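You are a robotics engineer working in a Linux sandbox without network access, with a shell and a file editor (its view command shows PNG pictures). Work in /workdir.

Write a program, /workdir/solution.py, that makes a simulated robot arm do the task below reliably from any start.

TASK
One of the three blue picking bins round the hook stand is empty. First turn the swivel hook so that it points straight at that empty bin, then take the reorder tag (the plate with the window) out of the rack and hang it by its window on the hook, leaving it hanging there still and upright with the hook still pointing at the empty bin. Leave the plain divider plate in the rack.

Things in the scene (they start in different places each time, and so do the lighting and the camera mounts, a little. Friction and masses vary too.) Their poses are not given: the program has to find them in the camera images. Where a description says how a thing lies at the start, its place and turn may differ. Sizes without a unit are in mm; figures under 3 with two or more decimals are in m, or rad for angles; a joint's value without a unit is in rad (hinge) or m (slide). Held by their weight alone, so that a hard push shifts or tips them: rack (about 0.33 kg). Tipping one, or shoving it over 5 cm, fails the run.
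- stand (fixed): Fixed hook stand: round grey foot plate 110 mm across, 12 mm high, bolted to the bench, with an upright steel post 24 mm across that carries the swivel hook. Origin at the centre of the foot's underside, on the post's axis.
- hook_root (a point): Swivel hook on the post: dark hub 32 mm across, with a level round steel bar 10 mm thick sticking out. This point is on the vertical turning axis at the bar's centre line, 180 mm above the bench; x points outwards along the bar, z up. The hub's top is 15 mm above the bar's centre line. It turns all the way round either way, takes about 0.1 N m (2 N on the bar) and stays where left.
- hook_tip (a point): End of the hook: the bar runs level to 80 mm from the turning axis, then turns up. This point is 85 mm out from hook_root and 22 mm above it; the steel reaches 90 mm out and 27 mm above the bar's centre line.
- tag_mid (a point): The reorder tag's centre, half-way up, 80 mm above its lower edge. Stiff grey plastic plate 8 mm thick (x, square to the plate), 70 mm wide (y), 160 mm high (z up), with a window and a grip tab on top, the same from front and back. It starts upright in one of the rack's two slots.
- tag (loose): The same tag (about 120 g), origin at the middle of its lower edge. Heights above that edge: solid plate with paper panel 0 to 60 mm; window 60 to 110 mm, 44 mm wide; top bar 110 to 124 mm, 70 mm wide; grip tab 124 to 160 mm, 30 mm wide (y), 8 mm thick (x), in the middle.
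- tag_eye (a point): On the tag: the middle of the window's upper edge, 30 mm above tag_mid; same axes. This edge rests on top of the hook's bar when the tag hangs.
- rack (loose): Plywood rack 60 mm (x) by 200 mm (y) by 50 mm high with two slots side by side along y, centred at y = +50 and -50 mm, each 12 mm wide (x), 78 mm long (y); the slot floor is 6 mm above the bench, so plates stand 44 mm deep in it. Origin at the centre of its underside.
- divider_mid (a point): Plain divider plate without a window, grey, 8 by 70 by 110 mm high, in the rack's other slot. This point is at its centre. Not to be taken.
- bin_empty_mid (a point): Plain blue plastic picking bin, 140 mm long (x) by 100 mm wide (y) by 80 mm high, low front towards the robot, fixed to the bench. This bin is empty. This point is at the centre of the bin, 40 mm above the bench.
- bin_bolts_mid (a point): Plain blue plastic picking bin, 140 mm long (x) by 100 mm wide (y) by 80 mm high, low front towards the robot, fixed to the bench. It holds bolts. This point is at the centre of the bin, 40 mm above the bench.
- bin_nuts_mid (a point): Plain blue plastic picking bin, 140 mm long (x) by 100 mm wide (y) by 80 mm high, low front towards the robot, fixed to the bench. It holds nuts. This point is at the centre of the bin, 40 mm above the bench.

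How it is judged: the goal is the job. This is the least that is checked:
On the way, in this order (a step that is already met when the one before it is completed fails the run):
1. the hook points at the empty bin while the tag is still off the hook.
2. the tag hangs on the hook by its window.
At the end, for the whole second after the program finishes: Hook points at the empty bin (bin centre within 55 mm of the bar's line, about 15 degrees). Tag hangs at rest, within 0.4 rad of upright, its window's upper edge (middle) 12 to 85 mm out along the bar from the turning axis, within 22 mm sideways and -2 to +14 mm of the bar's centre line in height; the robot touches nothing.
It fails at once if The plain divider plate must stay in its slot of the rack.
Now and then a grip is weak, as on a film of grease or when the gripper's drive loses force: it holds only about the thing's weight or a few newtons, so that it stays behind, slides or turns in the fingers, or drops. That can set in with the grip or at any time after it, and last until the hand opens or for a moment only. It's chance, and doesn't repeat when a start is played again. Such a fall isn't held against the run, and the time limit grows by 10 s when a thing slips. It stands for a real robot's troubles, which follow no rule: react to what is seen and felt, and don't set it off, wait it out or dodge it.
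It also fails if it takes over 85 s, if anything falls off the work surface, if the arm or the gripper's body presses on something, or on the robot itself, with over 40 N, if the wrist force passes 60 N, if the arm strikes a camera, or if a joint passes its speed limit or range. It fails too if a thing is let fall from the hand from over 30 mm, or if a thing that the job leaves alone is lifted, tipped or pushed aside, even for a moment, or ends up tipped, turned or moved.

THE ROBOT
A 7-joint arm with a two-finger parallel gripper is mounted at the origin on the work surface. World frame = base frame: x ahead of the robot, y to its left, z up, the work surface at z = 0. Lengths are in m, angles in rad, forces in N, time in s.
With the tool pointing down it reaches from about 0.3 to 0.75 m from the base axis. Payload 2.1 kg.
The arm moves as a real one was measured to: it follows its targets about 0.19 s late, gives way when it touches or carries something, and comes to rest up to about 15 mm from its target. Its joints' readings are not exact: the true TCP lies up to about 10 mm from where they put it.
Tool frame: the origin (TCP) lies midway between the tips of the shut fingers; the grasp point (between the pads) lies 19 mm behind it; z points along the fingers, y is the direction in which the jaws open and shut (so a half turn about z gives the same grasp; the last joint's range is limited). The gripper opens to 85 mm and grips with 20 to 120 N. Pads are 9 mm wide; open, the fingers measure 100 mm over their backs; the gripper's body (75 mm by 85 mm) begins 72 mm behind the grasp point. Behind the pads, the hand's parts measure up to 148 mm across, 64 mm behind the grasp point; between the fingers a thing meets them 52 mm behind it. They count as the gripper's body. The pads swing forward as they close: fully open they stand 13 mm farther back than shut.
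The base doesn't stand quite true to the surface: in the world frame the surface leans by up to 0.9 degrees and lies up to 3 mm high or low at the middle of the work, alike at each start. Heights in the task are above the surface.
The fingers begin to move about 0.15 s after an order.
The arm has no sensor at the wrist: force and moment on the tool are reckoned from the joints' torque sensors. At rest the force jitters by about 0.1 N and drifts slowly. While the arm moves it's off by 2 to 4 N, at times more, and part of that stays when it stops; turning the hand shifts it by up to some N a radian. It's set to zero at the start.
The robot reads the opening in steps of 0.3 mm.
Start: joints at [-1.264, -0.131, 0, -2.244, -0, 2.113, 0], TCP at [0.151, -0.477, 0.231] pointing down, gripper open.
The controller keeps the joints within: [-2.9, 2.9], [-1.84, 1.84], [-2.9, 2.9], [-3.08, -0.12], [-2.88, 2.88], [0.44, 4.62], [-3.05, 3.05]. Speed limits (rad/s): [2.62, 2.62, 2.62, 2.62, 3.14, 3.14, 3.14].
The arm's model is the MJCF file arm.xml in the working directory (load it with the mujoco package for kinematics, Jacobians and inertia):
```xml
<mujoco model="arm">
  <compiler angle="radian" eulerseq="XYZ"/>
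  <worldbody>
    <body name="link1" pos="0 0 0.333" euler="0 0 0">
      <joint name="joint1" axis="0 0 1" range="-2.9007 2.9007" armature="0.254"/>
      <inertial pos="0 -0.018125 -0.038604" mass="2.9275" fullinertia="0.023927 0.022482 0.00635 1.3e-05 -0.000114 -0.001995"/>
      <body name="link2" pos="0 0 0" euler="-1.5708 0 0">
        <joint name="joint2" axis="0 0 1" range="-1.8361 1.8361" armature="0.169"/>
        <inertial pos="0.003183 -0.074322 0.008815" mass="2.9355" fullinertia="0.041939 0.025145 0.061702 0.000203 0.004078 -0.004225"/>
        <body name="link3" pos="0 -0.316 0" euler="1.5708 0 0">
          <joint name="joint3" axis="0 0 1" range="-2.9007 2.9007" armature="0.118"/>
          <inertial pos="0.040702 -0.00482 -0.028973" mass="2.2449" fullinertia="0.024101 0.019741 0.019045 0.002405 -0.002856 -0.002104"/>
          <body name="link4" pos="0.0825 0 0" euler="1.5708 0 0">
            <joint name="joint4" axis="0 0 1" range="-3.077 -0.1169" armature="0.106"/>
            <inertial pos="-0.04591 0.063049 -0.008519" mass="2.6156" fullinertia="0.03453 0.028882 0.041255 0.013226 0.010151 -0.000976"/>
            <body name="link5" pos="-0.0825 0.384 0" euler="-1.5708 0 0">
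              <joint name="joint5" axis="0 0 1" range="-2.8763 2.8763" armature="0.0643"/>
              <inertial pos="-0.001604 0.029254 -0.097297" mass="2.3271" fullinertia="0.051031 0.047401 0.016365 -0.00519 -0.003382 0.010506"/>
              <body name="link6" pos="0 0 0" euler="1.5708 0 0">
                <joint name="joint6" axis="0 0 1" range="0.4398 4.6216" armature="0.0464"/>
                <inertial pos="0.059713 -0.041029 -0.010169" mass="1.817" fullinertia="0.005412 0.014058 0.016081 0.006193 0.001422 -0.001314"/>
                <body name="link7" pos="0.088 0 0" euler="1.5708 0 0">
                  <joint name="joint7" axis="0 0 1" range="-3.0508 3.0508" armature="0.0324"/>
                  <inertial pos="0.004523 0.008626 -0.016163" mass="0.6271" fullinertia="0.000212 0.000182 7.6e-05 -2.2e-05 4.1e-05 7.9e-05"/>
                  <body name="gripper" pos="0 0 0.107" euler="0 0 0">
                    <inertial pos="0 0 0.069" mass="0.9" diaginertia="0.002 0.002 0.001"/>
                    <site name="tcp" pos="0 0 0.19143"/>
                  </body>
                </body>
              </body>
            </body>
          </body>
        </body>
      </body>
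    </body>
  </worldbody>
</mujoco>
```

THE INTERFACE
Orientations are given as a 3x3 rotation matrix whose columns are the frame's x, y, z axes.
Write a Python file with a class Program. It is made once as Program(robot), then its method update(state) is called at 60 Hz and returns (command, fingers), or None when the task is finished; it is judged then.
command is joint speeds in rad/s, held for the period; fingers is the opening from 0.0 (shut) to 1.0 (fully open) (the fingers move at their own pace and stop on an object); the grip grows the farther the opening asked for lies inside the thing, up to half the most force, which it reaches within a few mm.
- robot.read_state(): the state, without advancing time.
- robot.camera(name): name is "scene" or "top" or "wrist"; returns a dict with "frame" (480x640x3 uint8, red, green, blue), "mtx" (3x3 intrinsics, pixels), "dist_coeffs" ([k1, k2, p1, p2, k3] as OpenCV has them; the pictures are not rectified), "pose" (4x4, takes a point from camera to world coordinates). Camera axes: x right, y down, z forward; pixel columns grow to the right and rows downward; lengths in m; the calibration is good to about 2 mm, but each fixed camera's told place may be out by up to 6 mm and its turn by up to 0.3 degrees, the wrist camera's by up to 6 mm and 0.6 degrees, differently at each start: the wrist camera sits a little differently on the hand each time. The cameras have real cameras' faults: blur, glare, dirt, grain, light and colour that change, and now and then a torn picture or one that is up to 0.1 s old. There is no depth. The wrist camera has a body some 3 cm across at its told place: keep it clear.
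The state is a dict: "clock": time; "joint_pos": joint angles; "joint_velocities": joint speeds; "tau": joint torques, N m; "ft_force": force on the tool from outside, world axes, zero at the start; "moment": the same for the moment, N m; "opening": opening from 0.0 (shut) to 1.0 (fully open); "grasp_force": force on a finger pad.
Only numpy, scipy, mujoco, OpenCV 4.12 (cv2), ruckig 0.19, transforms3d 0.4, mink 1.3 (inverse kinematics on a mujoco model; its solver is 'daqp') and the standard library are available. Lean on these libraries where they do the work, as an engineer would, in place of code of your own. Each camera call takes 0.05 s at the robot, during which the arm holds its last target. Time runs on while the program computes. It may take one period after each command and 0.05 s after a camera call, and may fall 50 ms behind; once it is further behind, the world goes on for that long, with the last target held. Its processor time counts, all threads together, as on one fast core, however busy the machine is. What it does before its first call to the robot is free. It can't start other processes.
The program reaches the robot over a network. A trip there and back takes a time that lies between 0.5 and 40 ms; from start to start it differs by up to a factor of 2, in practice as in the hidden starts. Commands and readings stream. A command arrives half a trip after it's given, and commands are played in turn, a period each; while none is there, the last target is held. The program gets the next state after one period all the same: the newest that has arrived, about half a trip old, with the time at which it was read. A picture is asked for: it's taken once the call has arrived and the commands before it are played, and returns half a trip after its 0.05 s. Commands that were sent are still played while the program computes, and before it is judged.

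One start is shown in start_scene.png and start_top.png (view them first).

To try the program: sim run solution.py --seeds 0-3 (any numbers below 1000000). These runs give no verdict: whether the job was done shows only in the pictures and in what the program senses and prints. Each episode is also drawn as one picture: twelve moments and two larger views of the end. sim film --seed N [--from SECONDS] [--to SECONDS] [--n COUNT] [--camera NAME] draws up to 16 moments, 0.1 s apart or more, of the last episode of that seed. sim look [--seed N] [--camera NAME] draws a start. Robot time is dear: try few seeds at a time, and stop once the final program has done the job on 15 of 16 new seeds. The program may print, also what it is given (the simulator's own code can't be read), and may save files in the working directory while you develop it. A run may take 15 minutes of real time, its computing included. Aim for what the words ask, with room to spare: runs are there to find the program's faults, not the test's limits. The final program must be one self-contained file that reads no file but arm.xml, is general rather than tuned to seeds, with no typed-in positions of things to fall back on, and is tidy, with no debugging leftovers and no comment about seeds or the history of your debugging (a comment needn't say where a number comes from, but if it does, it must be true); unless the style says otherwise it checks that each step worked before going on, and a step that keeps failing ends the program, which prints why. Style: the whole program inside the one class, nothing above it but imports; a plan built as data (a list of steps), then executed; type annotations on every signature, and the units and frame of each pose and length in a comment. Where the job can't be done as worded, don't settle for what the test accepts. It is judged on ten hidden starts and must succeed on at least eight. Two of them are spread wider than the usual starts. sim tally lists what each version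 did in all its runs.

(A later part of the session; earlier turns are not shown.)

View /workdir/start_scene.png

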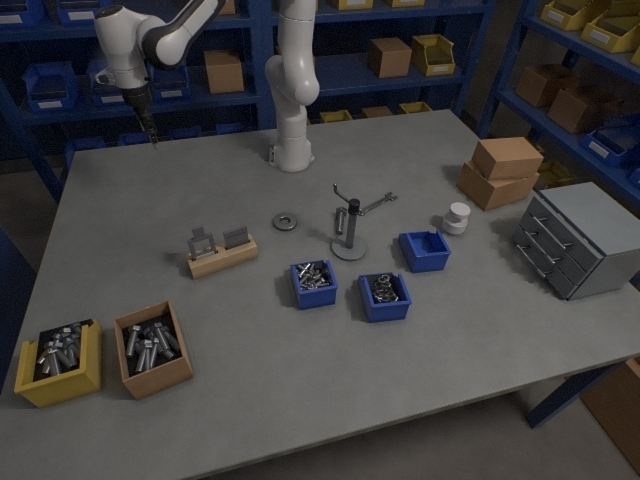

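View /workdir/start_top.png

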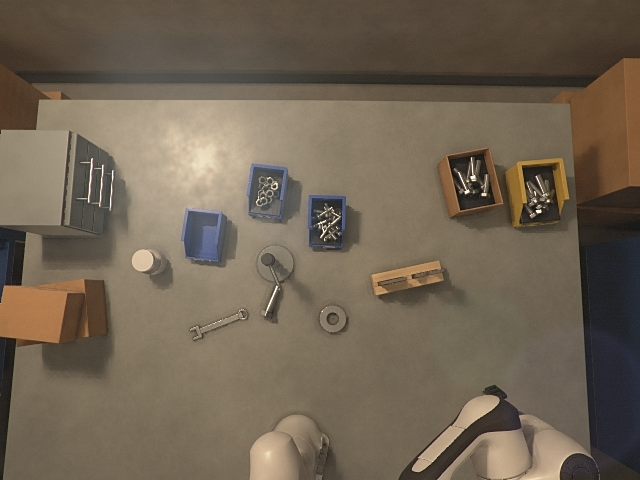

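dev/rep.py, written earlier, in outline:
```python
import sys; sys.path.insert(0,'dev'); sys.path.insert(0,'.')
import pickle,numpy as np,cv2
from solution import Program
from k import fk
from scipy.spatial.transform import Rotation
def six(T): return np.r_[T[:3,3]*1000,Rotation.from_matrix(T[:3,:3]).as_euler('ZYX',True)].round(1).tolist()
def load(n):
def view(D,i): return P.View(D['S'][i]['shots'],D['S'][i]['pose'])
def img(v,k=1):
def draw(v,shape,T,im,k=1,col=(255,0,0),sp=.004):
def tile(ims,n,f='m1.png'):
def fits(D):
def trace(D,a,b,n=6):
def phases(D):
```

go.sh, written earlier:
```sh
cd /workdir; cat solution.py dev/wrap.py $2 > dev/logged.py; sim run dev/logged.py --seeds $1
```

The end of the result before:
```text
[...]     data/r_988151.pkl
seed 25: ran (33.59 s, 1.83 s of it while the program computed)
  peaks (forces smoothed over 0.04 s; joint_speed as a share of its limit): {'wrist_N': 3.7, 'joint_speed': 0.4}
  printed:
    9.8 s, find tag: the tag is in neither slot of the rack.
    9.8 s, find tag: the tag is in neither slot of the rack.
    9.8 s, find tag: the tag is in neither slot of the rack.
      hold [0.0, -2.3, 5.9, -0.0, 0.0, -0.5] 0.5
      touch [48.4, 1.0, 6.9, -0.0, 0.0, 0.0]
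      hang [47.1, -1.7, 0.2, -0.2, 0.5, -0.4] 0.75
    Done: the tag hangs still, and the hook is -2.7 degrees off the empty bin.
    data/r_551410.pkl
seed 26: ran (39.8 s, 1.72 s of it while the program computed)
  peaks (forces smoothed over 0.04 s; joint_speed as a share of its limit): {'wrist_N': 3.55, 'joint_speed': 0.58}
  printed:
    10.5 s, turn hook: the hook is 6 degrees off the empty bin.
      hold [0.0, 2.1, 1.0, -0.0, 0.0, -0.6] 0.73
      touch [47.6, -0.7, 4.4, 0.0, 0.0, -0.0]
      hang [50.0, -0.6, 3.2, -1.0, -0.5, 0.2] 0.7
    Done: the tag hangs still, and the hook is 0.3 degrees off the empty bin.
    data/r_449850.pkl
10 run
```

```bash
cd /workdir; python3 - <<'E'
import sys,os; sys.path.insert(0,'dev')
from rep import *
for n in '586054 858568 147751 032527 968651 226848 074064 988151 551410 449850 830746 478318 494044 745598 224075 904984 536425 883452'.split():
    D=load(n);H=[f for f in D['F'] if f['by']=='fit_hook' and f['shape']=='stand_and_bar'][:2];B=[f for f in D['F'] if f['shape']=='bin_shape'][:2];a,b=H
    L=[l for l in D['L'] if a['t']<l['st']['clock']<b['t']];iv=np.linalg.inv(P.level(b['T']))
    X=np.array([np.r_[(iv@fk(l['st']['joint_pos']))[:3,3],(iv@l['goal'])[:3,3]] for l in L]);X=X[(X[:,2]<-.01)&(X[:,0]>0.03)];x=X[np.argmin(abs(X[:,1]))];g=X[np.argmin(abs(X[:,4]))]
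    aims=[np.degrees(np.arctan2(*(f['T']-h['T']@P.pose(z=-.18))[1::-1,3])) for f,h in zip(B,H)]
    print(n,'yaw0 %.0f yaw %.1f aims %.1f %.1f hand %.0f'%(six(a['T'])[3],six(b['T'])[3],*aims,six(iv@L[-1]['goal'])[3]),'gap %.1f goal %.1f'%(x[1]*1000,g[4]*1000),[round(f['score'],2) for f in B],(iv@a['T'])[:3,3].round(4)*1000)
D=load('968651');trace(D,25.9,26.4,2);print([ (round(l['st']['clock'],2),round(l['st']['grasp_force'])) for l in D['L'] if 23<l['st']['clock']<33 and l['st']['grasp_force']<50][:40]);trace(D,27.5,32,12)
ims=[]
for n,by,k in (('074064','line_up',0),('074064','measure_hold',0),('551410','find_tag_in_rack',0),('968651','line_up',0),('968651','measure_hold',0),('968651','seat_tag',0)):
    D=load(n);i=[j for j,S in enumerate(D['S']) if S['by']==by][k];v=view(D,i);S=D['S'][i];z=4 if S['cam']=='scene' else 2;im=img(v,z)
    for f in D['F']:
        if f['ids']==[i]: print(n,f['shape'],six(f['T']),round(f['score'],2));draw(v,getattr(P,f['shape']),f['T'],im,z,sp=.006)
    if S['hold'] is not None and z==2: draw(v,P.tag_shape,S['hand']@S['hold'],im,z,(0,255,0))
    c=(v.project((S['rack'] if S['hold'] is None else S['hand']@S['hold'])[:3,3])*z).astype(int);ims.append(im[c[1]-280:c[1]+200,max(0,c[0]-380):max(0,c[0]-380)+640])
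tile(ims,3)
E
```

View /workdir/m1.png

```text
586054 yaw0 150 yaw 72.8 aims 69.5 69.2 hand -92 gap 16.5 goal 14.5 [np.float64(0.67), np.float64(0.68)] [-0.4 -0.4  0.2]
858568 yaw0 162 yaw 5.6 aims 4.1 4.2 hand -91 gap 17.0 goal 15.1 [np.float64(0.64), np.float64(0.65)] [-0.1 -1.4  0.4]
147751 yaw0 153 yaw -62.7 aims -55.2 -56.7 hand 99 gap -15.1 goal -12.3 [np.float64(0.59), np.float64(0.65)] [-0.4 -1.4  0.8]
032527 yaw0 172 yaw 72.1 aims 70.3 70.3 hand -92 gap 17.1 goal 14.9 [np.float64(0.58), np.float64(0.62)] [-0.9 -1.4 -0.5]
968651 yaw0 -176 yaw -62.3 aims -57.1 -57.1 hand 96 gap -16.0 goal -13.6 [np.float64(0.61), np.float64(0.56)] [-0.6 -0.5  0.3]
226848 yaw0 179 yaw 74.6 aims 70.7 70.6 hand -93 gap 15.9 goal 13.7 [np.float64(0.57), np.float64(0.58)] [-0.4 -0.5 -0.2]
074064 yaw0 170 yaw 80.8 aims 78.6 78.7 hand -91 gap 17.1 goal 15.0 [np.float64(0.59), np.float64(0.61)] [-0.5 -0.9 -0.3]
988151 yaw0 -175 yaw -60.8 aims -53.9 -55.2 hand 100 gap -14.8 goal -12.4 [np.float64(0.62), np.float64(0.58)] [-0.1 -0.9  0.6]
551410 yaw0 131 yaw 73.0 aims 69.9 69.9 hand -92 gap 16.5 goal 15.1 [np.float64(0.52), np.float64(0.53)] [-0.5 -0.  -0.1]
449850 yaw0 -149 yaw -54.4 aims -48.8 -48.4 hand 97 gap -16.0 goal -13.8 [np.float64(0.61), np.float64(0.67)] [-0.5 -1.1  0.4]
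830746 yaw0 -156 yaw 13.4 aims 15.6 14.9 hand -85 gap -12.2 goal -10.0 [np.float64(0.5), np.float64(0.51)] [ 0.3 -1.3 -0.6]
478318 yaw0 174 yaw 61.2 aims 58.5 58.4 hand -91 gap 16.9 goal 14.6 [np.float64(0.56), np.float64(0.56)] [-0.6 -0.8 -0.5]
494044 yaw0 138 yaw -7.1 aims -3.3 -5.8 hand 95 gap 14.2 goal 13.4 [np.float64(0.5), np.float64(0.57)] [-0.5 -0.9 -0.3]
745598 yaw0 160 yaw 58.9 aims 57.3 57.5 hand -92 gap 17.0 goal 15.2 [np.float64(0.49), np.float64(0.49)] [-0.5 -1.3 -0.6]
224075 yaw0 136 yaw 0.7 aims 4.1 4.0 hand 96 gap 15.1 goal 13.7 [np.float64(0.52), np.float64(0.55)] [-0.7 -0.2 -1.5]
904984 yaw0 -162 yaw 76.5 aims 72.3 74.2 hand -91 gap 16.6 goal 14.0 [np.float64(0.48), np.float64(0.51)] [-0.5 -0.1  0.6]
536425 yaw0 178 yaw 58.6 aims 54.9 58.1 hand -90 gap 17.9 goal 15.1 [np.float64(0.49), np.float64(0.56)] [0.7 0.6 2.3]
883452 yaw0 -173 yaw -53.1 aims -47.2 -47.2 hand 97 gap -16.0 goal -13.5 [np.float64(0.53), np.float64(0.52)] [-0.5 -1.   0.7]
25.92 carry_tag/follow [508. -86. 268.] [ -6.5 -48.1  -1. ] [-2.2 -2.1 -1. ] [ 0.02 -0.11 -0.11] 0.00 0.072 59.9
25.95 carry_tag/follow [511. -77. 268.] [ -7.8 -49.1  -1. ] [-3.3 -1.3 -0.8] [-0.09 -0.17 -0.34] 0.00 0.072 59.9
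25.98 carry_tag/follow [515. -68. 268.] [ -9.1 -49.7  -0.9] [-3.4 -1.7 -0.9] [-0.01 -0.39 -0.35] 0.00 0.072 59.8
26.02 carry_tag/follow [518. -60. 268.] [-10.5 -49.8  -0.8] [-2.2 -1.7 -0.6] [ 0.03 -0.15 -0.11] 0.00 0.072 59.8
26.05 carry_tag/follow [521. -51. 268.] [-12.2 -49.6  -0.6] [-1.7 -1.8 -1.2] [ 0.13 -0.14  0.02] 0.00 0.085 19.5
26.08 carry_tag/follow [525. -43. 268.] [-14.2 -49.2  -0.5] [-1.9 -1.  -0.9] [ 0.09 -0.22 -0.13] 0.00 0.092 7.1
26.12 carry_tag/follow [529. -34. 268.] [-16.5 -48.7  -0.3] [-1.5 -0.3 -0.7] [ 0.01 -0.16 -0.18] 0.00 0.092 6.3
26.15 carry_tag/follow [533. -26. 267.] [-19.1 -48.1  -0.2] [-2.1 -0.7 -0.8] [ 0.02 -0.17 -0.11] 0.00 0.065 64.3
26.18 carry_tag/follow [537. -17. 267.] [-21.9 -47.4  -0.2] [-2.8 -0.3 -0.8] [-0.01 -0.12 -0.18] 0.00 0.065 64.3
26.22 carry_tag/follow [542.  -9. 267.] [-24.5 -46.8  -0. ] [-1.9 -1.8 -0.4] [0.11 0.13 0.19] 0.00 0.065 64.4
26.25 carry_tag/follow [546.  -1. 267.] [-26.8 -46.1   0.3] [-2.9 -1.7 -1.6] [ 0.25 -0.13  0.14] 0.00 0.065 64.4
26.28 carry_tag/follow [551.   7. 267.] [-28.7 -45.2   0.6] [-3.9 -1.3 -1.9] [ 0.23 -0.29  0.01] 0.00 0.065 64.4
26.32 carry_tag/follow [556.  14. 267.] [-30.  -43.9   1.1] [-3.8 -1.7 -1.1] [ 0.2  -0.14  0.09] 0.00 0.065 64.4
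26.35 carry_tag/follow [560.  20. 267.] [-30.6 -42.1   1.5] [-3.2 -1.  -0.3] [0.11 0.03 0.08] 0.00 0.065 64.4
26.38 carry_tag/follow [565.  26. 266.] [-30.5 -39.7   1.8] [-3.  -0.5  0.4] [0.04 0.12 0.04] 0.00 0.065 64.4
[(23.02, 0), (23.03, 0), (23.05, 0), (23.07, 0), (23.08, 0), (23.1, 0), (23.12, 0), (23.13, 0), (23.15, 0), (23.17, 0), (23.18, 0), (23.2, 0), (23.22, 0), (23.23, 0), (23.25, 0), (23.27, 0), (23.28, 0), (23.3, 0), (23.32, 0), (23.33, 0), (23.35, 0), (23.37, 0), (23.38, 0), (23.4, 0), (23.42, 0), (23.43, 0), (23.45, 0), (23.47, 0), (23.48, 0), (23.5, 0), (23.52, 0), (23.53, 0), (23.55, 0), (23.57, 0), (23.58, 0), (23.6, 0), (23.62, 0), (23.63, 0), (23.65, 0), (23.67, 0)]
27.87 line_up/move/follow [590.  54. 260.] [ 3.1 -3.7  4.6] [-1.7  0.6 -1.1] [-0.09 -0.15 -0.13] 0.00 0.065 64.5
28.07 line_up/move/follow [582.  66. 242.] [  7.8 -10.8  18.1] [-1.4 -0.2  0.1] [-0.07 -0.03 -0.05] 0.00 0.065 64.5
28.27 line_up/settle [580.  69. 238.] [ 4.1 -2.5  6.1] [ 0.9  0.1 -0.2] [0.11 0.44 0.09] 0.00 0.065 64.5
28.47 line_up/settle [580.  69. 238.] [ 1.8  0.  -1. ] [-0.3 -0.1 -0.7] [-0.01  0.14 -0.01] 0.00 0.065 64.5
28.67 line_up/settle [580.  69. 238.] [ 1.8  0.5 -1.3] [ 0.  -0.2 -0.7] [0.05 0.11 0.07] 0.00 0.065 64.5
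28.87 line_up/settle [580.  69. 238.] [ 2.   0.6 -0.5] [-0.  -0.5 -1.2] [0.05 0.01 0.09] 0.00 0.065 64.5
29.07 line_up/settle [580.  69. 238.] [ 2.   0.6 -0.5] [ 0.  -0.4 -1.4] [ 0.05 -0.01  0.09] 0.00 0.065 64.5
29.27 line_up/settle [580.  69. 238.] [ 1.9  0.5 -0.5] [-0.1 -0.4 -1.3] [ 0.04 -0.02  0.09] 0.00 0.065 64.5
29.47 thread/move/follow [580.  69. 238.] [ 2.  -0.1 -0.5] [ 0.3 -0.6 -1.4] [0.03 0.02 0.09] 0.00 0.065 64.5
29.67 thread/move/follow [576.  75. 238.] [ 5.  -5.1 -0.5] [ 0.8 -0.8 -1.7] [0.02 0.   0.1 ] 0.00 0.065 64.5
29.87 thread/move/follow [569.  85. 238.] [ 7.7 -8.5 -0.6] [ 0.1 -0.8 -1.8] [ 0.07 -0.06  0.14] 0.00 0.065 64.5
30.07 thread/move/follow [562.  96. 238.] [ 8.2 -9.1 -0.3] [ 0.1  0.1 -1.3] [-0.02 -0.01 -0.04] 0.00 0.065 64.5
30.27 thread/move/follow [556. 106. 238.] [ 7.7 -9.2 -0.2] [-0.3  0.5 -1.8] [-0.05 -0.11 -0.09] 0.00 0.065 64.5
30.47 thread/move/follow [550. 115. 238.] [ 7.2 -8.8 -0.3] [-1.3  0.2 -0.9] [-0.01 -0.05 -0.03] 0.00 0.065 64.5
30.67 thread/move/follow [548. 118. 238.] [ 3.7 -3.9 -0.2] [-1.1 -0.2 -1.4] [ 0.09 -0.12  0.1 ] 0.00 0.065 64.5
30.87 seat_tag/settle [548. 118. 238.] [ 1.1 -1.2  0. ] [-0.8 -0.4 -1.8] [ 0.07 -0.16  0.09] 0.00 0.065 64.5
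31.31 seat_tag/move/follow [547. 118. 238.] [ 0.8 -0.9 -0.2] [-0.2 -0.6 -1.7] [ 0.06 -0.11  0.11] 0.00 0.065 64.5
31.51 seat_tag/lower_to_touch/lower_to_touch [547. 118. 235.] [ 0.7 -0.9  2.6] [-0.1 -0.6 -1.7] [ 0.06 -0.17  0.09] 0.00 0.065 64.5
31.71 seat_tag/lower_to_touch/lower_to_touch [547. 118. 231.] [-1.  -1.1  2.8] [-1.1 -0.9 -1.5] [ 0.09 -0.08  0.16] 0.00 0.065 64.5
31.91 seat_tag/lower_to_touch/lower_to_touch [547. 118. 227.] [-1.2 -1.   4.3] [-1.1 -0.7 -0.2] [0.09 0.06 0.14] 0.00 0.065 64.5
074064 stand [545.0, 49.4, 181.8, 80.8, 0.8, 0.1] 0.31
074064 stand_and_bar [545.2, 49.5, 181.8, 97.6, 0.9, 0.2] 0.38
074064 tag_shape [563.4, 176.9, 253.8, 12.3, -0.2, -1.4] 0.43
551410 rack_silhouette [480.0, -309.9, 50.0, -9.6, 0.0, 0.0] 0.81
551410 rack_shape [481.3, -312.0, 50.0, -10.3, 0.0, 0.0] 0.65
551410 racked_tag [493.1, -261.5, 116.0, -11.6, 1.5, 0.0] 0.41
551410 racked_tag [477.4, -360.0, 116.1, -9.5, 2.6, 0.0] 0.31
968651 stand [523.1, 158.6, 183.0, -56.8, -0.2, -0.1] 0.58
968651 stand_and_bar [522.6, 158.7, 183.0, -57.2, -0.2, 0.5] 1.0
968651 tag_shape [596.4, 52.3, 245.6, -56.8, -0.2, -0.3] 0.69
968651 stand [521.7, 159.3, 183.0, -56.8, -0.3, 0.0] 0.54
968651 stand_and_bar [521.6, 158.9, 183.0, -56.8, 0.0, 0.6] 0.9
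```

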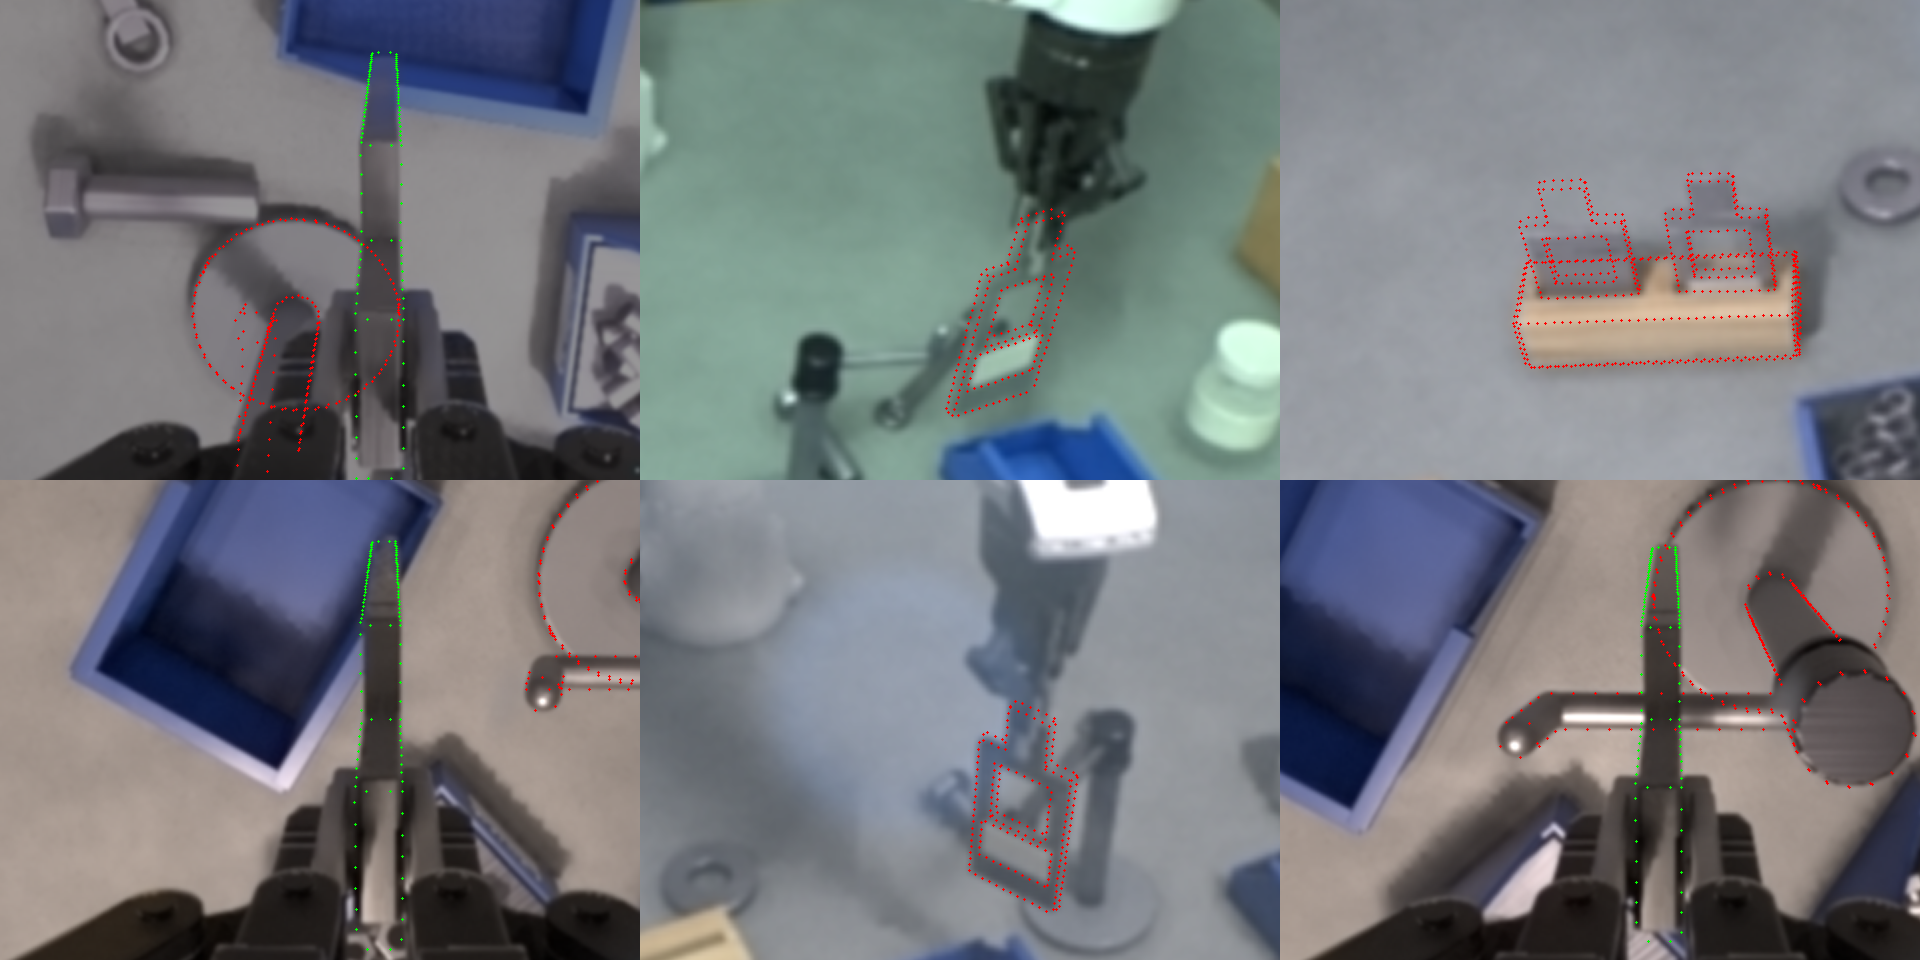

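```bash
cd /workdir && wc -l solution.py && sed -n 1,460p solution.py
```

```bash
cd /workdir && sed -n 460,720p solution.py
```

```bash
cd /workdir && sed -n 720,1000p solution.py; cat dev/wrap.py; cat dev/go.sh; cat dev/drop.py
```

```bash
cd /workdir && cat dev/rep.py dev/off.py; sim tally; ls data | head -100
```

```text
1068 solution.py
from collections import deque
from copy import copy
from itertools import product
from typing import Any, Callable, Generator, NamedTuple, Sequence

import cv2
import mink
import mujoco
import numpy as np
import ruckig
from scipy.optimize import differential_evolution
from scipy.spatial.transform import Rotation


class Program:
    """Turns the swivel hook to the empty bin, then hangs the reorder tag on it.

    The fixed cameras find things roughly; the wrist camera measures them by fitting their outlines.

    Lengths are in m, angles in rad, forces in N and times in s. A pose is a 4x4 matrix, in the world
    frame unless its comment names another. The frames of things are:
      hand: at the TCP, y along the jaws' travel, z from the fingertips back to the wrist
      hook: at hook_root, x along the bar, z up
      tag:  at tag_eye, x square to the plate, z towards the grip tab
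      rack: at the middle of its top face, y along the slots, z up
      bin:  at the middle of its underside, x from the low front to the back, z up
    """

    # A motion yields joint speeds (rad/s), one set for each control period.
    Motion = Generator[np.ndarray, None, Any]

    PERIOD = 1 / 60  # s
    LAST_RETRY = 78.0  # s
    BAR_HEIGHT = 0.180  # m, the bar's centre line above the bench
    RACK_HEIGHT = 0.050  # m, the rack's top above the bench
    EYE_ABOVE_RACK = 0.066  # m, along z of the rack frame, for a tag standing in a slot
    TAB_MIDDLE = 0.032  # m, along z of the tag frame
    HANG_OUT = 0.048  # m, along x of the hook frame: where the tag is hung
    THREAD_UP = 0.037  # m, along z of the hook frame: the eye's height as the window passes the tip
    CARRY_HEIGHT = 0.270  # m, world z of the TCP at which the tag clears the divider and the bins
    OVER_HOOK = 0.375  # m, world z of the TCP at which the tag clears the hook however it is turned
    AIM_TOLERANCE = 0.08  # rad, between the bar and the bearing of the empty bin
    LAG_PERIODS = 14  # how late the joint readings follow the reference
    STICTION = np.array([0.0024, 0.0028, 0.0025, 0.003, 0.006, 0.007, 0.006])  # rad, lead against joint friction
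    FLIP = np.diag([1.0, -1.0, -1.0, 1.0])  # the tool frame in the hand frame, and the reverse
    HALF_TURN = np.diag([-1.0, -1.0, 1.0, 1.0])  # half a turn about a frame's own z axis
    # Boxes round the part-open hand as (lowest corner, highest corner); m, hand frame.
    HAND_BOXES = np.array([
        [(-0.0045, -0.033, 0.000), (0.0045, 0.033, 0.012)],  # fingertips
        [(-0.0110, -0.040, 0.012), (0.0110, 0.040, 0.045)],  # fingers
        [(-0.0200, -0.070, 0.045), (0.0200, 0.070, 0.090)],  # linkage
        [(-0.0420, -0.045, 0.090), (0.0420, 0.045, 0.190)],  # body
        [(-0.1000, -0.060, 0.150), (-0.040, 0.060, 0.200)],  # camera
        [(-0.0700, -0.070, 0.190), (0.0700, 0.070, 0.330)],  # wrist
    ])

    class Failure(Exception):
        """A step did not work; the message says why."""

    class Blocked(Failure):
        """The hand or the tag has run into something."""

    class TagLost(Failure):
        """The tag is not where the step took it to be."""

    class Step(NamedTuple):
        """One entry of the plan."""
        name: str
        action: Callable[[], "Program.Motion"]
        tries: int  # failures after which the program gives up
        on_failure: str  # the step to go on from after a failure
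        on_loss: str = "find tag"  # the step to go on from if the tag is somewhere else

    class Prism(NamedTuple):
        """A polygon swept along a line; corners in m, in the thing's frame."""
        start: np.ndarray
        end: np.ndarray
        smooth: bool  # only the silhouette of its side shows
        caps: tuple[bool, bool]  # whether the rims at the start and at the end show

    class Shape(NamedTuple):
        """A thing's edges, and boxes (lowest corner, highest corner) that hide them; m, the thing's frame."""
        prisms: list["Program.Prism"]
        solids: Sequence[tuple[Sequence[float], Sequence[float]]] = ()

    class View:
        """A rectified picture with its camera's pose and a map of its edges."""

        def __init__(self, shots: list[dict], pose: np.ndarray) -> None:
            a, b, c = (shot["frame"] for shot in shots)
            median = np.maximum(np.minimum(a, b), np.minimum(np.maximum(a, b), c))
            self.pose = pose  # camera to world, m
            self.mtx = np.array(shots[0]["mtx"])
            rgb = cv2.undistort(median.astype(np.float32), self.mtx, np.array(shots[0]["dist_coeffs"]))
            self.log = np.log(cv2.GaussianBlur(rgb, (0, 0), 0.8) + 20)
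            self.trace(self.log)

        def trace(self, image: np.ndarray) -> None:
            """Makes the edge map from an image of three channels."""
            gx, gy = cv2.Sobel(image, cv2.CV_32F, 1, 0), cv2.Sobel(image, cv2.CV_32F, 0, 1)
            xx, yy, xy = (cv2.transform(g, np.ones((1, 3))) for g in (gx * gx, gy * gy, gx * gy))
            energy = xx + yy
            level = cv2.GaussianBlur(energy, (0, 0), 2.5) + 6 * np.median(energy[::4, ::4]) + 1e-3
            cos2, sin2 = (xx - yy) / level, 2 * xy / level
            self.maps = {0.0: np.dstack([cos2, sin2]) / np.sqrt(cv2.magnitude(cos2, sin2) + 0.3)[..., None]}

        def wood_only(self) -> "Program.View":
            """This view with only the edges of what is warmer in colour than the bench, so without shadows."""
            warmth = cv2.GaussianBlur(self.log[..., 0] - self.log[..., 2], (0, 0), 1.0)
            wood = 0.1 * np.clip((warmth - np.median(warmth) - 0.07) / 0.16, 0, 1)
            view = copy(self)
            view.trace(np.dstack([wood] * 3))
            return view

        def edges(self, blur: float) -> np.ndarray:
            """Edge normals as double-angle vectors, scaled to the local contrast and blurred (pixels)."""
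            if blur not in self.maps:
                self.maps[blur] = cv2.GaussianBlur(self.maps[0.0], (0, 0), blur)
            return self.maps[blur]

        def keep_changes(self, before: "Program.View") -> np.ndarray:
            """Cancels the edges of an earlier picture; returns the density of the new ones."""
            now, old = (np.linalg.norm(view.edges(1.0), axis=2) for view in (self, before))
            self.maps = {0.0: self.edges(0.0) - before.edges(0.0)}
            return cv2.GaussianBlur(np.clip(now - cv2.dilate(old, np.ones((3, 3))) - 0.1, 0, 0.4), (0, 0), 9)

        def sample(self, image: np.ndarray, points: np.ndarray) -> np.ndarray:
            """The image's values where a two-dimensional array of points (m, world frame) appears."""
            return cv2.remap(image, self.project(points), None, cv2.INTER_LINEAR)

        def project(self, points: np.ndarray) -> np.ndarray:
            """Pixels of points (m, world frame)."""
            rays = (points - self.pose[:3, 3]) @ self.pose[:3, :3] @ self.mtx.T
            return (rays[..., :2] / rays[..., 2:]).astype(np.float32)

    def __init__(self, robot: Any) -> None:
        self.robot = robot
        model = mujoco.MjModel.from_xml_path("arm.xml")
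        self.reference = mink.Configuration(model)  # the joint angles that the arm is to follow
        self.scratch = mink.Configuration(model)
        self.reach_task = mink.FrameTask("tcp", "site", 1.0, 0.3, lm_damping=1e-3)
        self.elbow_task = mink.PostureTask(model, cost=np.array([0, 0, 0.02, 0, 0, 0, 0]) + 1e-4)
        self.limits = [mink.ConfigurationLimit(model, min_distance_from_limits=0.12)]
        self.rng = np.random.default_rng(0)
        self.build_shapes()

        self.fingers = 1.0
        self.forces = deque(maxlen=5)  # N, world axes
        self.hold = None  # the tag's pose while it is held; m, hand frame
        self.left_at = None  # the tag's pose as it last left the fingers; m, world frame
        self.hook_heights = []  # m, world z
        self.push_errors = {-1.0: 0.0, 1.0: 0.0}  # rad by which pushes fell short, for each sense of turning
        self.thread_misses = 0

        self.plan = [
            self.Step("survey", self.survey, 3, "survey"),
            self.Step("find hook", self.find_hook, 3, "find hook"),
            self.Step("turn hook", self.turn_hook, 4, "find hook"),
            self.Step("find tag", self.find_tag, 4, "find tag", "check"),
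            self.Step("grip tag", self.grip_tag, 4, "find tag"),
            self.Step("lift tag", self.lift_tag, 4, "find tag"),
            self.Step("carry tag", self.carry_tag, 3, "carry tag"),
            self.Step("line up", self.line_up, 4, "line up", "check"),
            self.Step("thread", self.thread, 4, "line up", "check"),
            self.Step("retake tag", self.retake_tag, 2, "check", "check"),
            self.Step("seat tag", self.seat_tag, 3, "seat tag", "check"),
            self.Step("let go", self.let_go, 2, "check", "check"),
            self.Step("check", self.check, 4, "retake tag", "turn hook"),
        ]
        self.run = self.execute()

    def update(self, state: dict) -> tuple[np.ndarray, float] | None:
        self.state = state
        self.forces.append(state["ft_force"])
        speeds = next(self.run, None)
        return None if speeds is None else (speeds, self.fingers)

    def execute(self) -> Motion:
        """Works through the plan, going back where a step fails."""
        self.start_servo()
        names = [step.name for step in self.plan]
        failures = dict.fromkeys(names, 0)
        index = 0
        while index < len(self.plan):
            step = self.plan[index]
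            try:
                yield from step.action()
                index += 1
            except self.Failure as failure:
                failures[step.name] += 1
                print(f"{self.state['clock']:.1f} s, {step.name}: {failure}.")
                if failures[step.name] >= step.tries:
                    print(f"Giving up: the step '{step.name}' keeps failing.")
                    return
                if self.state["clock"] > self.LAST_RETRY:
                    print("Giving up: there is no time for another try.")
                    return
                index = names.index(step.on_loss if isinstance(failure, self.TagLost) else step.on_failure)
        print(f"Done: the tag hangs still, and the hook is {np.degrees(self.aim_error()):.1f} degrees off the empty bin.")

    # ------------------------------------------------------------------ steps

    def survey(self) -> Motion:
        """Calibrates the wrist camera and finds the bins, the rack and the stand with the fixed cameras."""
        yield from self.pause(0.05)
        self.mount, self.seen_stand = np.eye(4), {}
        self.calibrate_wrist_camera()
        self.first_views = {name: self.look(name) for name in ("top", "scene")}
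        top = self.first_views["top"]

        # A map of the bench in 5 mm cells at about the height of the bins' and the rack's tops; m, world frame.
        x, y = np.mgrid[0.1:1.05:0.005, -0.8:0.8:0.005]
        grid = np.dstack([x, y, np.full_like(x, 0.055)])
        colour = top.sample(top.log, grid)
        tint = colour[..., 2] - colour[..., 0]
        tint -= np.median(tint)
        blue, wood = np.clip(tint / 0.35, 0, 1), np.clip(-tint / 0.25, 0, 1)

        self.bins = self.find_rectangles(blue, grid, (0.14, 0.10), 3, 0.98)
        bareness = [blue[np.linalg.norm(grid[..., :2] - pose[:2, 3], axis=2) < 0.03].mean() for pose in self.bins]
        if np.diff(np.sort(bareness))[-1] < 0.15:
            raise self.Failure("no bin looks emptier than the others")
        empty_bin = self.bins[np.argmax(bareness)]
        self.rack = self.pose(z=self.RACK_HEIGHT) @ self.find_rectangles(wood, grid, (0.06, 0.20), 1, 0.8)[0]
        self.rack = self.fit_rack(top, [0.008, 0.008, 0, 0.15, 0, 0], (1.5,))
        self.find_stand(grid[..., :2])

        # The bin is kept relative to the stand, so that the top camera's own error cancels; m, world axes.
        self.bin_from_hook = self.pose(*-self.seen_stand["top"]) @ empty_bin
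        self.aim = self.azimuth(self.bin_from_hook)
        # The hand's yaw at the hook: jaws along the finished bar, the last joint near the middle of its range.
        self.hand_yaw = self.azimuth(self.hook) + self.wrap(2 * (self.aim + np.pi / 2 - self.azimuth(self.hook))) / 2

    def find_hook(self) -> Motion:
        """Measures the hook and the empty bin's bearing from above."""
        yield from self.open_and_rise()
        yield from self.move(self.by_hook(self.aim, 0.02, 0.09) @ self.pose(x=0.02), 0.45)
        yield from self.settle()
        self.measure_hook_and_bin(0.03)

    def turn_hook(self) -> Motion:
        """Pushes the bar round with the side of the shut fingers, then looks where it points."""
        if abs(self.aim_error()) < self.AIM_TOLERANCE:
            return
        radius, depth = 0.055, -0.018  # m, the TCP's place beside the bar in the hook frame
        sense = np.sign(self.aim_error())
        # m from the TCP to the bar's centre line in a push; less on the camera's side of the fingers.
        gap = 0.0143 + 0.0036 * sense * np.sin(self.hand_yaw - self.aim)
        start = self.yaw(self.hook) - sense * np.arcsin(0.032 / radius)
        end = self.yaw(self.hook) + self.aim_error() - sense * np.arcsin(gap / radius) + self.push_errors[sense]

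        def arc(share: float) -> np.ndarray:
            return self.by_hook(start + share * (end - start), radius, depth)

        self.fingers = 0.0
        yield from self.move(self.by_hook(start, radius, 0.045), 0.25)
        yield from self.settle()
        yield from self.move(arc(0.0), 0.1, 8.0)
        yield from self.follow(arc, abs(end - start) * radius, 0.07, 0.12, 12.0)
        yield from self.settle()
        yield from self.move(self.by_hook(end - sense * 0.2, radius, depth), 0.15)
        yield from self.rise(self.hook[2, 3] + 0.045)
        self.fingers = 1.0
        yield from self.move(self.by_hook(self.aim, 0.06, 0.07), 0.2)
        yield from self.settle()
        self.measure_hook_and_bin(0.008)
        if abs(self.aim_error()) >= self.AIM_TOLERANCE:
            self.push_errors[sense] += np.clip(self.aim_error(), -0.15, 0.15)
            raise self.Failure(f"the hook is {np.degrees(self.aim_error()):.0f} degrees off the empty bin")

    def find_tag(self) -> Motion:
        """Measures the tag, chooses the grip and brings the hand to just short of it."""
        yield from self.open_and_rise()
        if self.left_at is None or np.linalg.norm((self.left_at - self.rack)[:2, 3]) < 0.1:
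            self.from_rack = yield from self.find_tag_in_rack()
            if self.from_rack:
                return
        if self.left_at is None:
            raise self.Failure("the tag is in neither slot of the rack")
        self.from_rack = False
        yield from self.find_fallen_tag()

    def grip_tag(self) -> Motion:
        """Closes the fingers on the grip tab and checks the opening and the force."""
        hand = self.tag @ self.grip
        width = 0.030 if self.grips_edges(self.grip) else 0.008  # m, the tab between the pads
        self.fingers = (width + 0.026) / 0.085
        if hand[2, 3] > 0.012:
            yield from self.move(hand, 0.1, 8.0)
        else:
            yield from self.move(self.pose(z=0.012) @ hand, 0.1, 8.0)
            yield from self.settle(0.002)
            yield from self.lower_to_touch(0.022)
            self.goal[2, 3] += 0.002
        yield from self.settle(0.0015)
        self.fingers = 0.0
        yield from self.pause(0.55)
        if abs(self.state["opening"] * 0.085 - width) > 0.005:
            raise self.Failure("the fingers did not close on the tab")
        if self.state["grasp_force"] < 35:
            raise self.Failure("the grip is weak")
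        # The jaws square the tag and centre it between them; only its place along the pads is carried over.
        shift = (np.linalg.inv(hand) @ self.hand())[:3, 3] * (1, 0, 1)  # m, hand frame
        self.hold = np.linalg.inv(self.grip @ self.pose(*shift))
        self.held_opening = self.state["opening"]
        self.thread_misses = 0

    def lift_tag(self) -> Motion:
        """Lifts the tag clear, or sets it back if it catches; the servo notices if it stays behind."""
        start = self.goal
        try:
            if self.from_rack:
                yield from self.rise(self.CARRY_HEIGHT, 0.15, 10.0)
            else:
                yield from self.move(self.pose(z=0.04) @ start, 0.08, 8.0)
                yield from self.move(self.lifted(self.goal), 0.2, 10.0)
        except self.Blocked:
            yield from self.move(start, 0.08, 25.0)
            raise

    def carry_tag(self) -> Motion:
        """Brings the tag, upright, to in front of the hook."""
        start, end = self.goal, self.show_pose(self.hold)
        if not self.from_rack:
            yield from self.move(self.lifted(end), 0.22)
            return
        # A spiral round the stand, on the open side of the bench unless that is much longer; m, world x + iy.
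        centre = complex(*self.hook[:2, 3])
        first, last = (complex(*pose[:2, 3]) - centre for pose in (start, end))
        sweep = np.angle(last) % (2 * np.pi) - np.angle(first) % (2 * np.pi)
        if abs(sweep) > 3.7:
            sweep = self.wrap(sweep)
        shares = np.linspace(0, 1, 200)
        radii = abs(last) + (abs(first) - abs(last)) * (1 - shares) ** 2
        track = centre + radii * np.exp(1j * (np.angle(first) + sweep * shares ** 2))
        lengths = np.r_[0, np.cumsum(abs(np.diff(track)))]
        line = self.line(start, end)

        def spiral(share: float) -> np.ndarray:
            pose, spot = line(share), np.interp(share * lengths[-1], lengths, track)
            pose[:2, 3] = spot.real, spot.imag
            return pose

        yield from self.follow(spiral, max(lengths[-1], self.extent(start, end, 0.28)), 0.28, 0.6, 12.0)

    def line_up(self) -> Motion:
        """Looks whether the tag has slipped or the hook has turned, and puts the window before the tip."""
        yield from self.move(self.show_pose(self.hold), 0.2, 12.0)
        yield from self.settle()
        wrist = self.look("wrist")
        self.measure_hold(wrist)
        if self.from_rack:
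            turn = self.wrap(self.yaw(self.fit_hook(wrist, 0.008, 0.7)) - self.yaw(self.hook))
            if abs(turn) > self.AIM_TOLERANCE:
                self.hook = self.hook @ self.pose(yaw=turn)
        yield from self.move(self.on_bar(0.107, self.thread_height()), 0.2, 8.0)
        yield from self.settle(0.002)

    def thread(self) -> Motion:
        """Passes the window over the tip, and backs off if the tag meets the hook."""
        height = self.thread_height()
        try:
            yield from self.move(self.on_bar(self.HANG_OUT, height), 0.06, 5.0)
        except self.Blocked:
            self.thread_misses += 1
            yield from self.move(self.on_bar(0.115, height), 0.08)
            yield from self.settle()
            raise

    def retake_tag(self) -> Motion:
        """Grips a tag that hangs badly, so that it can be seated afresh."""
        if self.hold is None:
            self.grip, self.from_rack = self.upright_grip(), True
            yield from self.move(self.tag @ self.pose(z=0.07) @ self.grip, 0.25)
            yield from self.settle()
            yield from self.grip_tag()

    def seat_tag(self) -> Motion:
        """Centres the window on the bar, squares a knocked hook with it and lowers it onto the bar."""
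        up = max(0.024, (self.goal @ self.hold - self.hook)[2, 3])  # m, the eye above the bar's centre line
        yield from self.move(self.on_bar(self.HANG_OUT, up), 0.08, 8.0)
        yield from self.settle()
        if self.from_rack:
            self.hook = self.fit_hook(self.look("wrist"), 0.006, 0.5)
        error = self.aim_error()
        if abs(error) > 1.5 * self.AIM_TOLERANCE:
            # The window's side meets the bar 17 mm from the middle.
            yield from self.move(self.on_bar(self.HANG_OUT, up, 0.017 * np.sign(error), error), 0.04, 10.0)
            yield from self.settle(0.002)
            self.hook = self.hook @ self.pose(yaw=error)
            raise self.Failure(f"the hook had been knocked {np.degrees(error):.0f} degrees off the empty bin")
        yield from self.move(self.on_bar(self.HANG_OUT, up), 0.08, 8.0)
        # A weak grip lets the tag yield unfelt, so the last step judges whether it hangs.
        yield from self.lower_to_touch(up + 0.005)
        yield from self.settle()

    def let_go(self) -> Motion:
        """Opens slowly, so that the pads damp the tag's swing, and draws the fingers off the tab."""
        self.left_at, self.hold = self.hand() @ self.hold, None
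        width = self.state["opening"]
        for opening in np.linspace(width, width + 0.06, 40):
            self.fingers = opening
            yield self.servo()
        self.fingers = width + 0.25
        yield from self.pause(0.4)
        if self.state["opening"] < width + 0.1:
            raise self.Failure("the fingers did not open")
        yield from self.move(self.goal @ self.pose(z=0.07), 0.15)

    def check(self) -> Motion:
        """Measures the bar from above, then watches from the side until the tag hangs upright and still."""
        yield from self.open_and_rise(self.hook[2, 3] + 0.09)
        yield from self.move(self.by_hook(self.aim, self.HANG_OUT, 0.1) @ self.pose(x=0.01), 0.3)
        yield from self.settle()
        self.hook = self.fit_hook(self.look("wrist"), 0.01, 1.0)
        yield from self.move(self.by_hook(self.yaw(self.hook), -0.05, 0.11) @ self.pose(x=0.02), 0.3)
        yield from self.settle()
        view = self.look("wrist")
        fits = [self.fit([view], self.tag_shape, self.eye_pose(out, 0.004), [0.016, 0.015, 0.004, 0.3, 0.06, 0.3],
                         (3, 1, 0), 0.003, 20) for out in (0.028, self.HANG_OUT, 0.068)]
        self.tag, score = fits[np.argmax([score for _, score in fits])]
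        if score < 0.45:
            raise self.TagLost("the tag is not on the hook")
        if self.tilt(self.tag) > 0.2:
            raise self.Failure("the tag hangs crooked")
        if abs(self.aim_error()) > 2 * self.AIM_TOLERANCE:
            raise self.Failure(f"the hook is {np.degrees(self.aim_error()):.0f} degrees off the empty bin")
        lower_edges = deque(maxlen=3)  # m, world frame
        for _ in range(20):
            lower_edges.append(self.tag @ [0, 0, -0.11, 1])
            if len(lower_edges) == 3 and np.ptp(lower_edges, axis=0).max() < 0.0015:
                return
            yield from self.pause(0.1)
            span = [0.002, 0.004, 0, 0.04, 0.04, 0.12]
            self.tag, _ = self.fit([self.look("wrist")], self.tag_shape, self.tag, span, (2, 0.6, 0), 0.003)
        raise self.Failure("the tag keeps swinging")

    # ------------------------------------------------------------------ the hook

    def calibrate_wrist_camera(self) -> None:
        """Finds the camera's true place on the hand from where it sees the open pads."""
        view = self.look("wrist")
        view.pose = np.linalg.inv(self.hand()) @ view.pose  # m, hand frame
        fits = [self.fit([view], self.pads, np.eye(4), [0.009, 0.009, 0.009, 0, 0, 0], (blur, 0), 0.002, 50)
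                for blur in (2, 1)]
        pads, score = fits[np.argmax([score for _, score in fits])]
        if score < 0.6:
            raise self.Failure("the wrist camera does not see the finger pads")
        self.mount = np.linalg.inv(view.pose) @ np.linalg.inv(pads) @ view.pose  # m, told camera frame

    def find_stand(self, cells: np.ndarray) -> None:
        """Searches the cells (m, world x and y) that the bins stand round."""
        spans = np.linalg.norm(cells[..., None, :] - [pose[:2, 3] for pose in self.bins], axis=-1)
        spots = cells[(spans.min(-1) > 0.10) & (spans.max(-1) < 0.36)]
        if not len(spots):
            raise self.Failure("the blue bins do not stand round one spot")
        views = list(self.first_views.values())
        poses = np.tile(self.pose(z=self.BAR_HEIGHT), (len(spots), 1, 1))
        poses[:, :2, 3] = spots
        best = poses[np.argmax(self.scorer(views, self.stand, poses.mean(0), 0.008)(poses, 1.5))]
```

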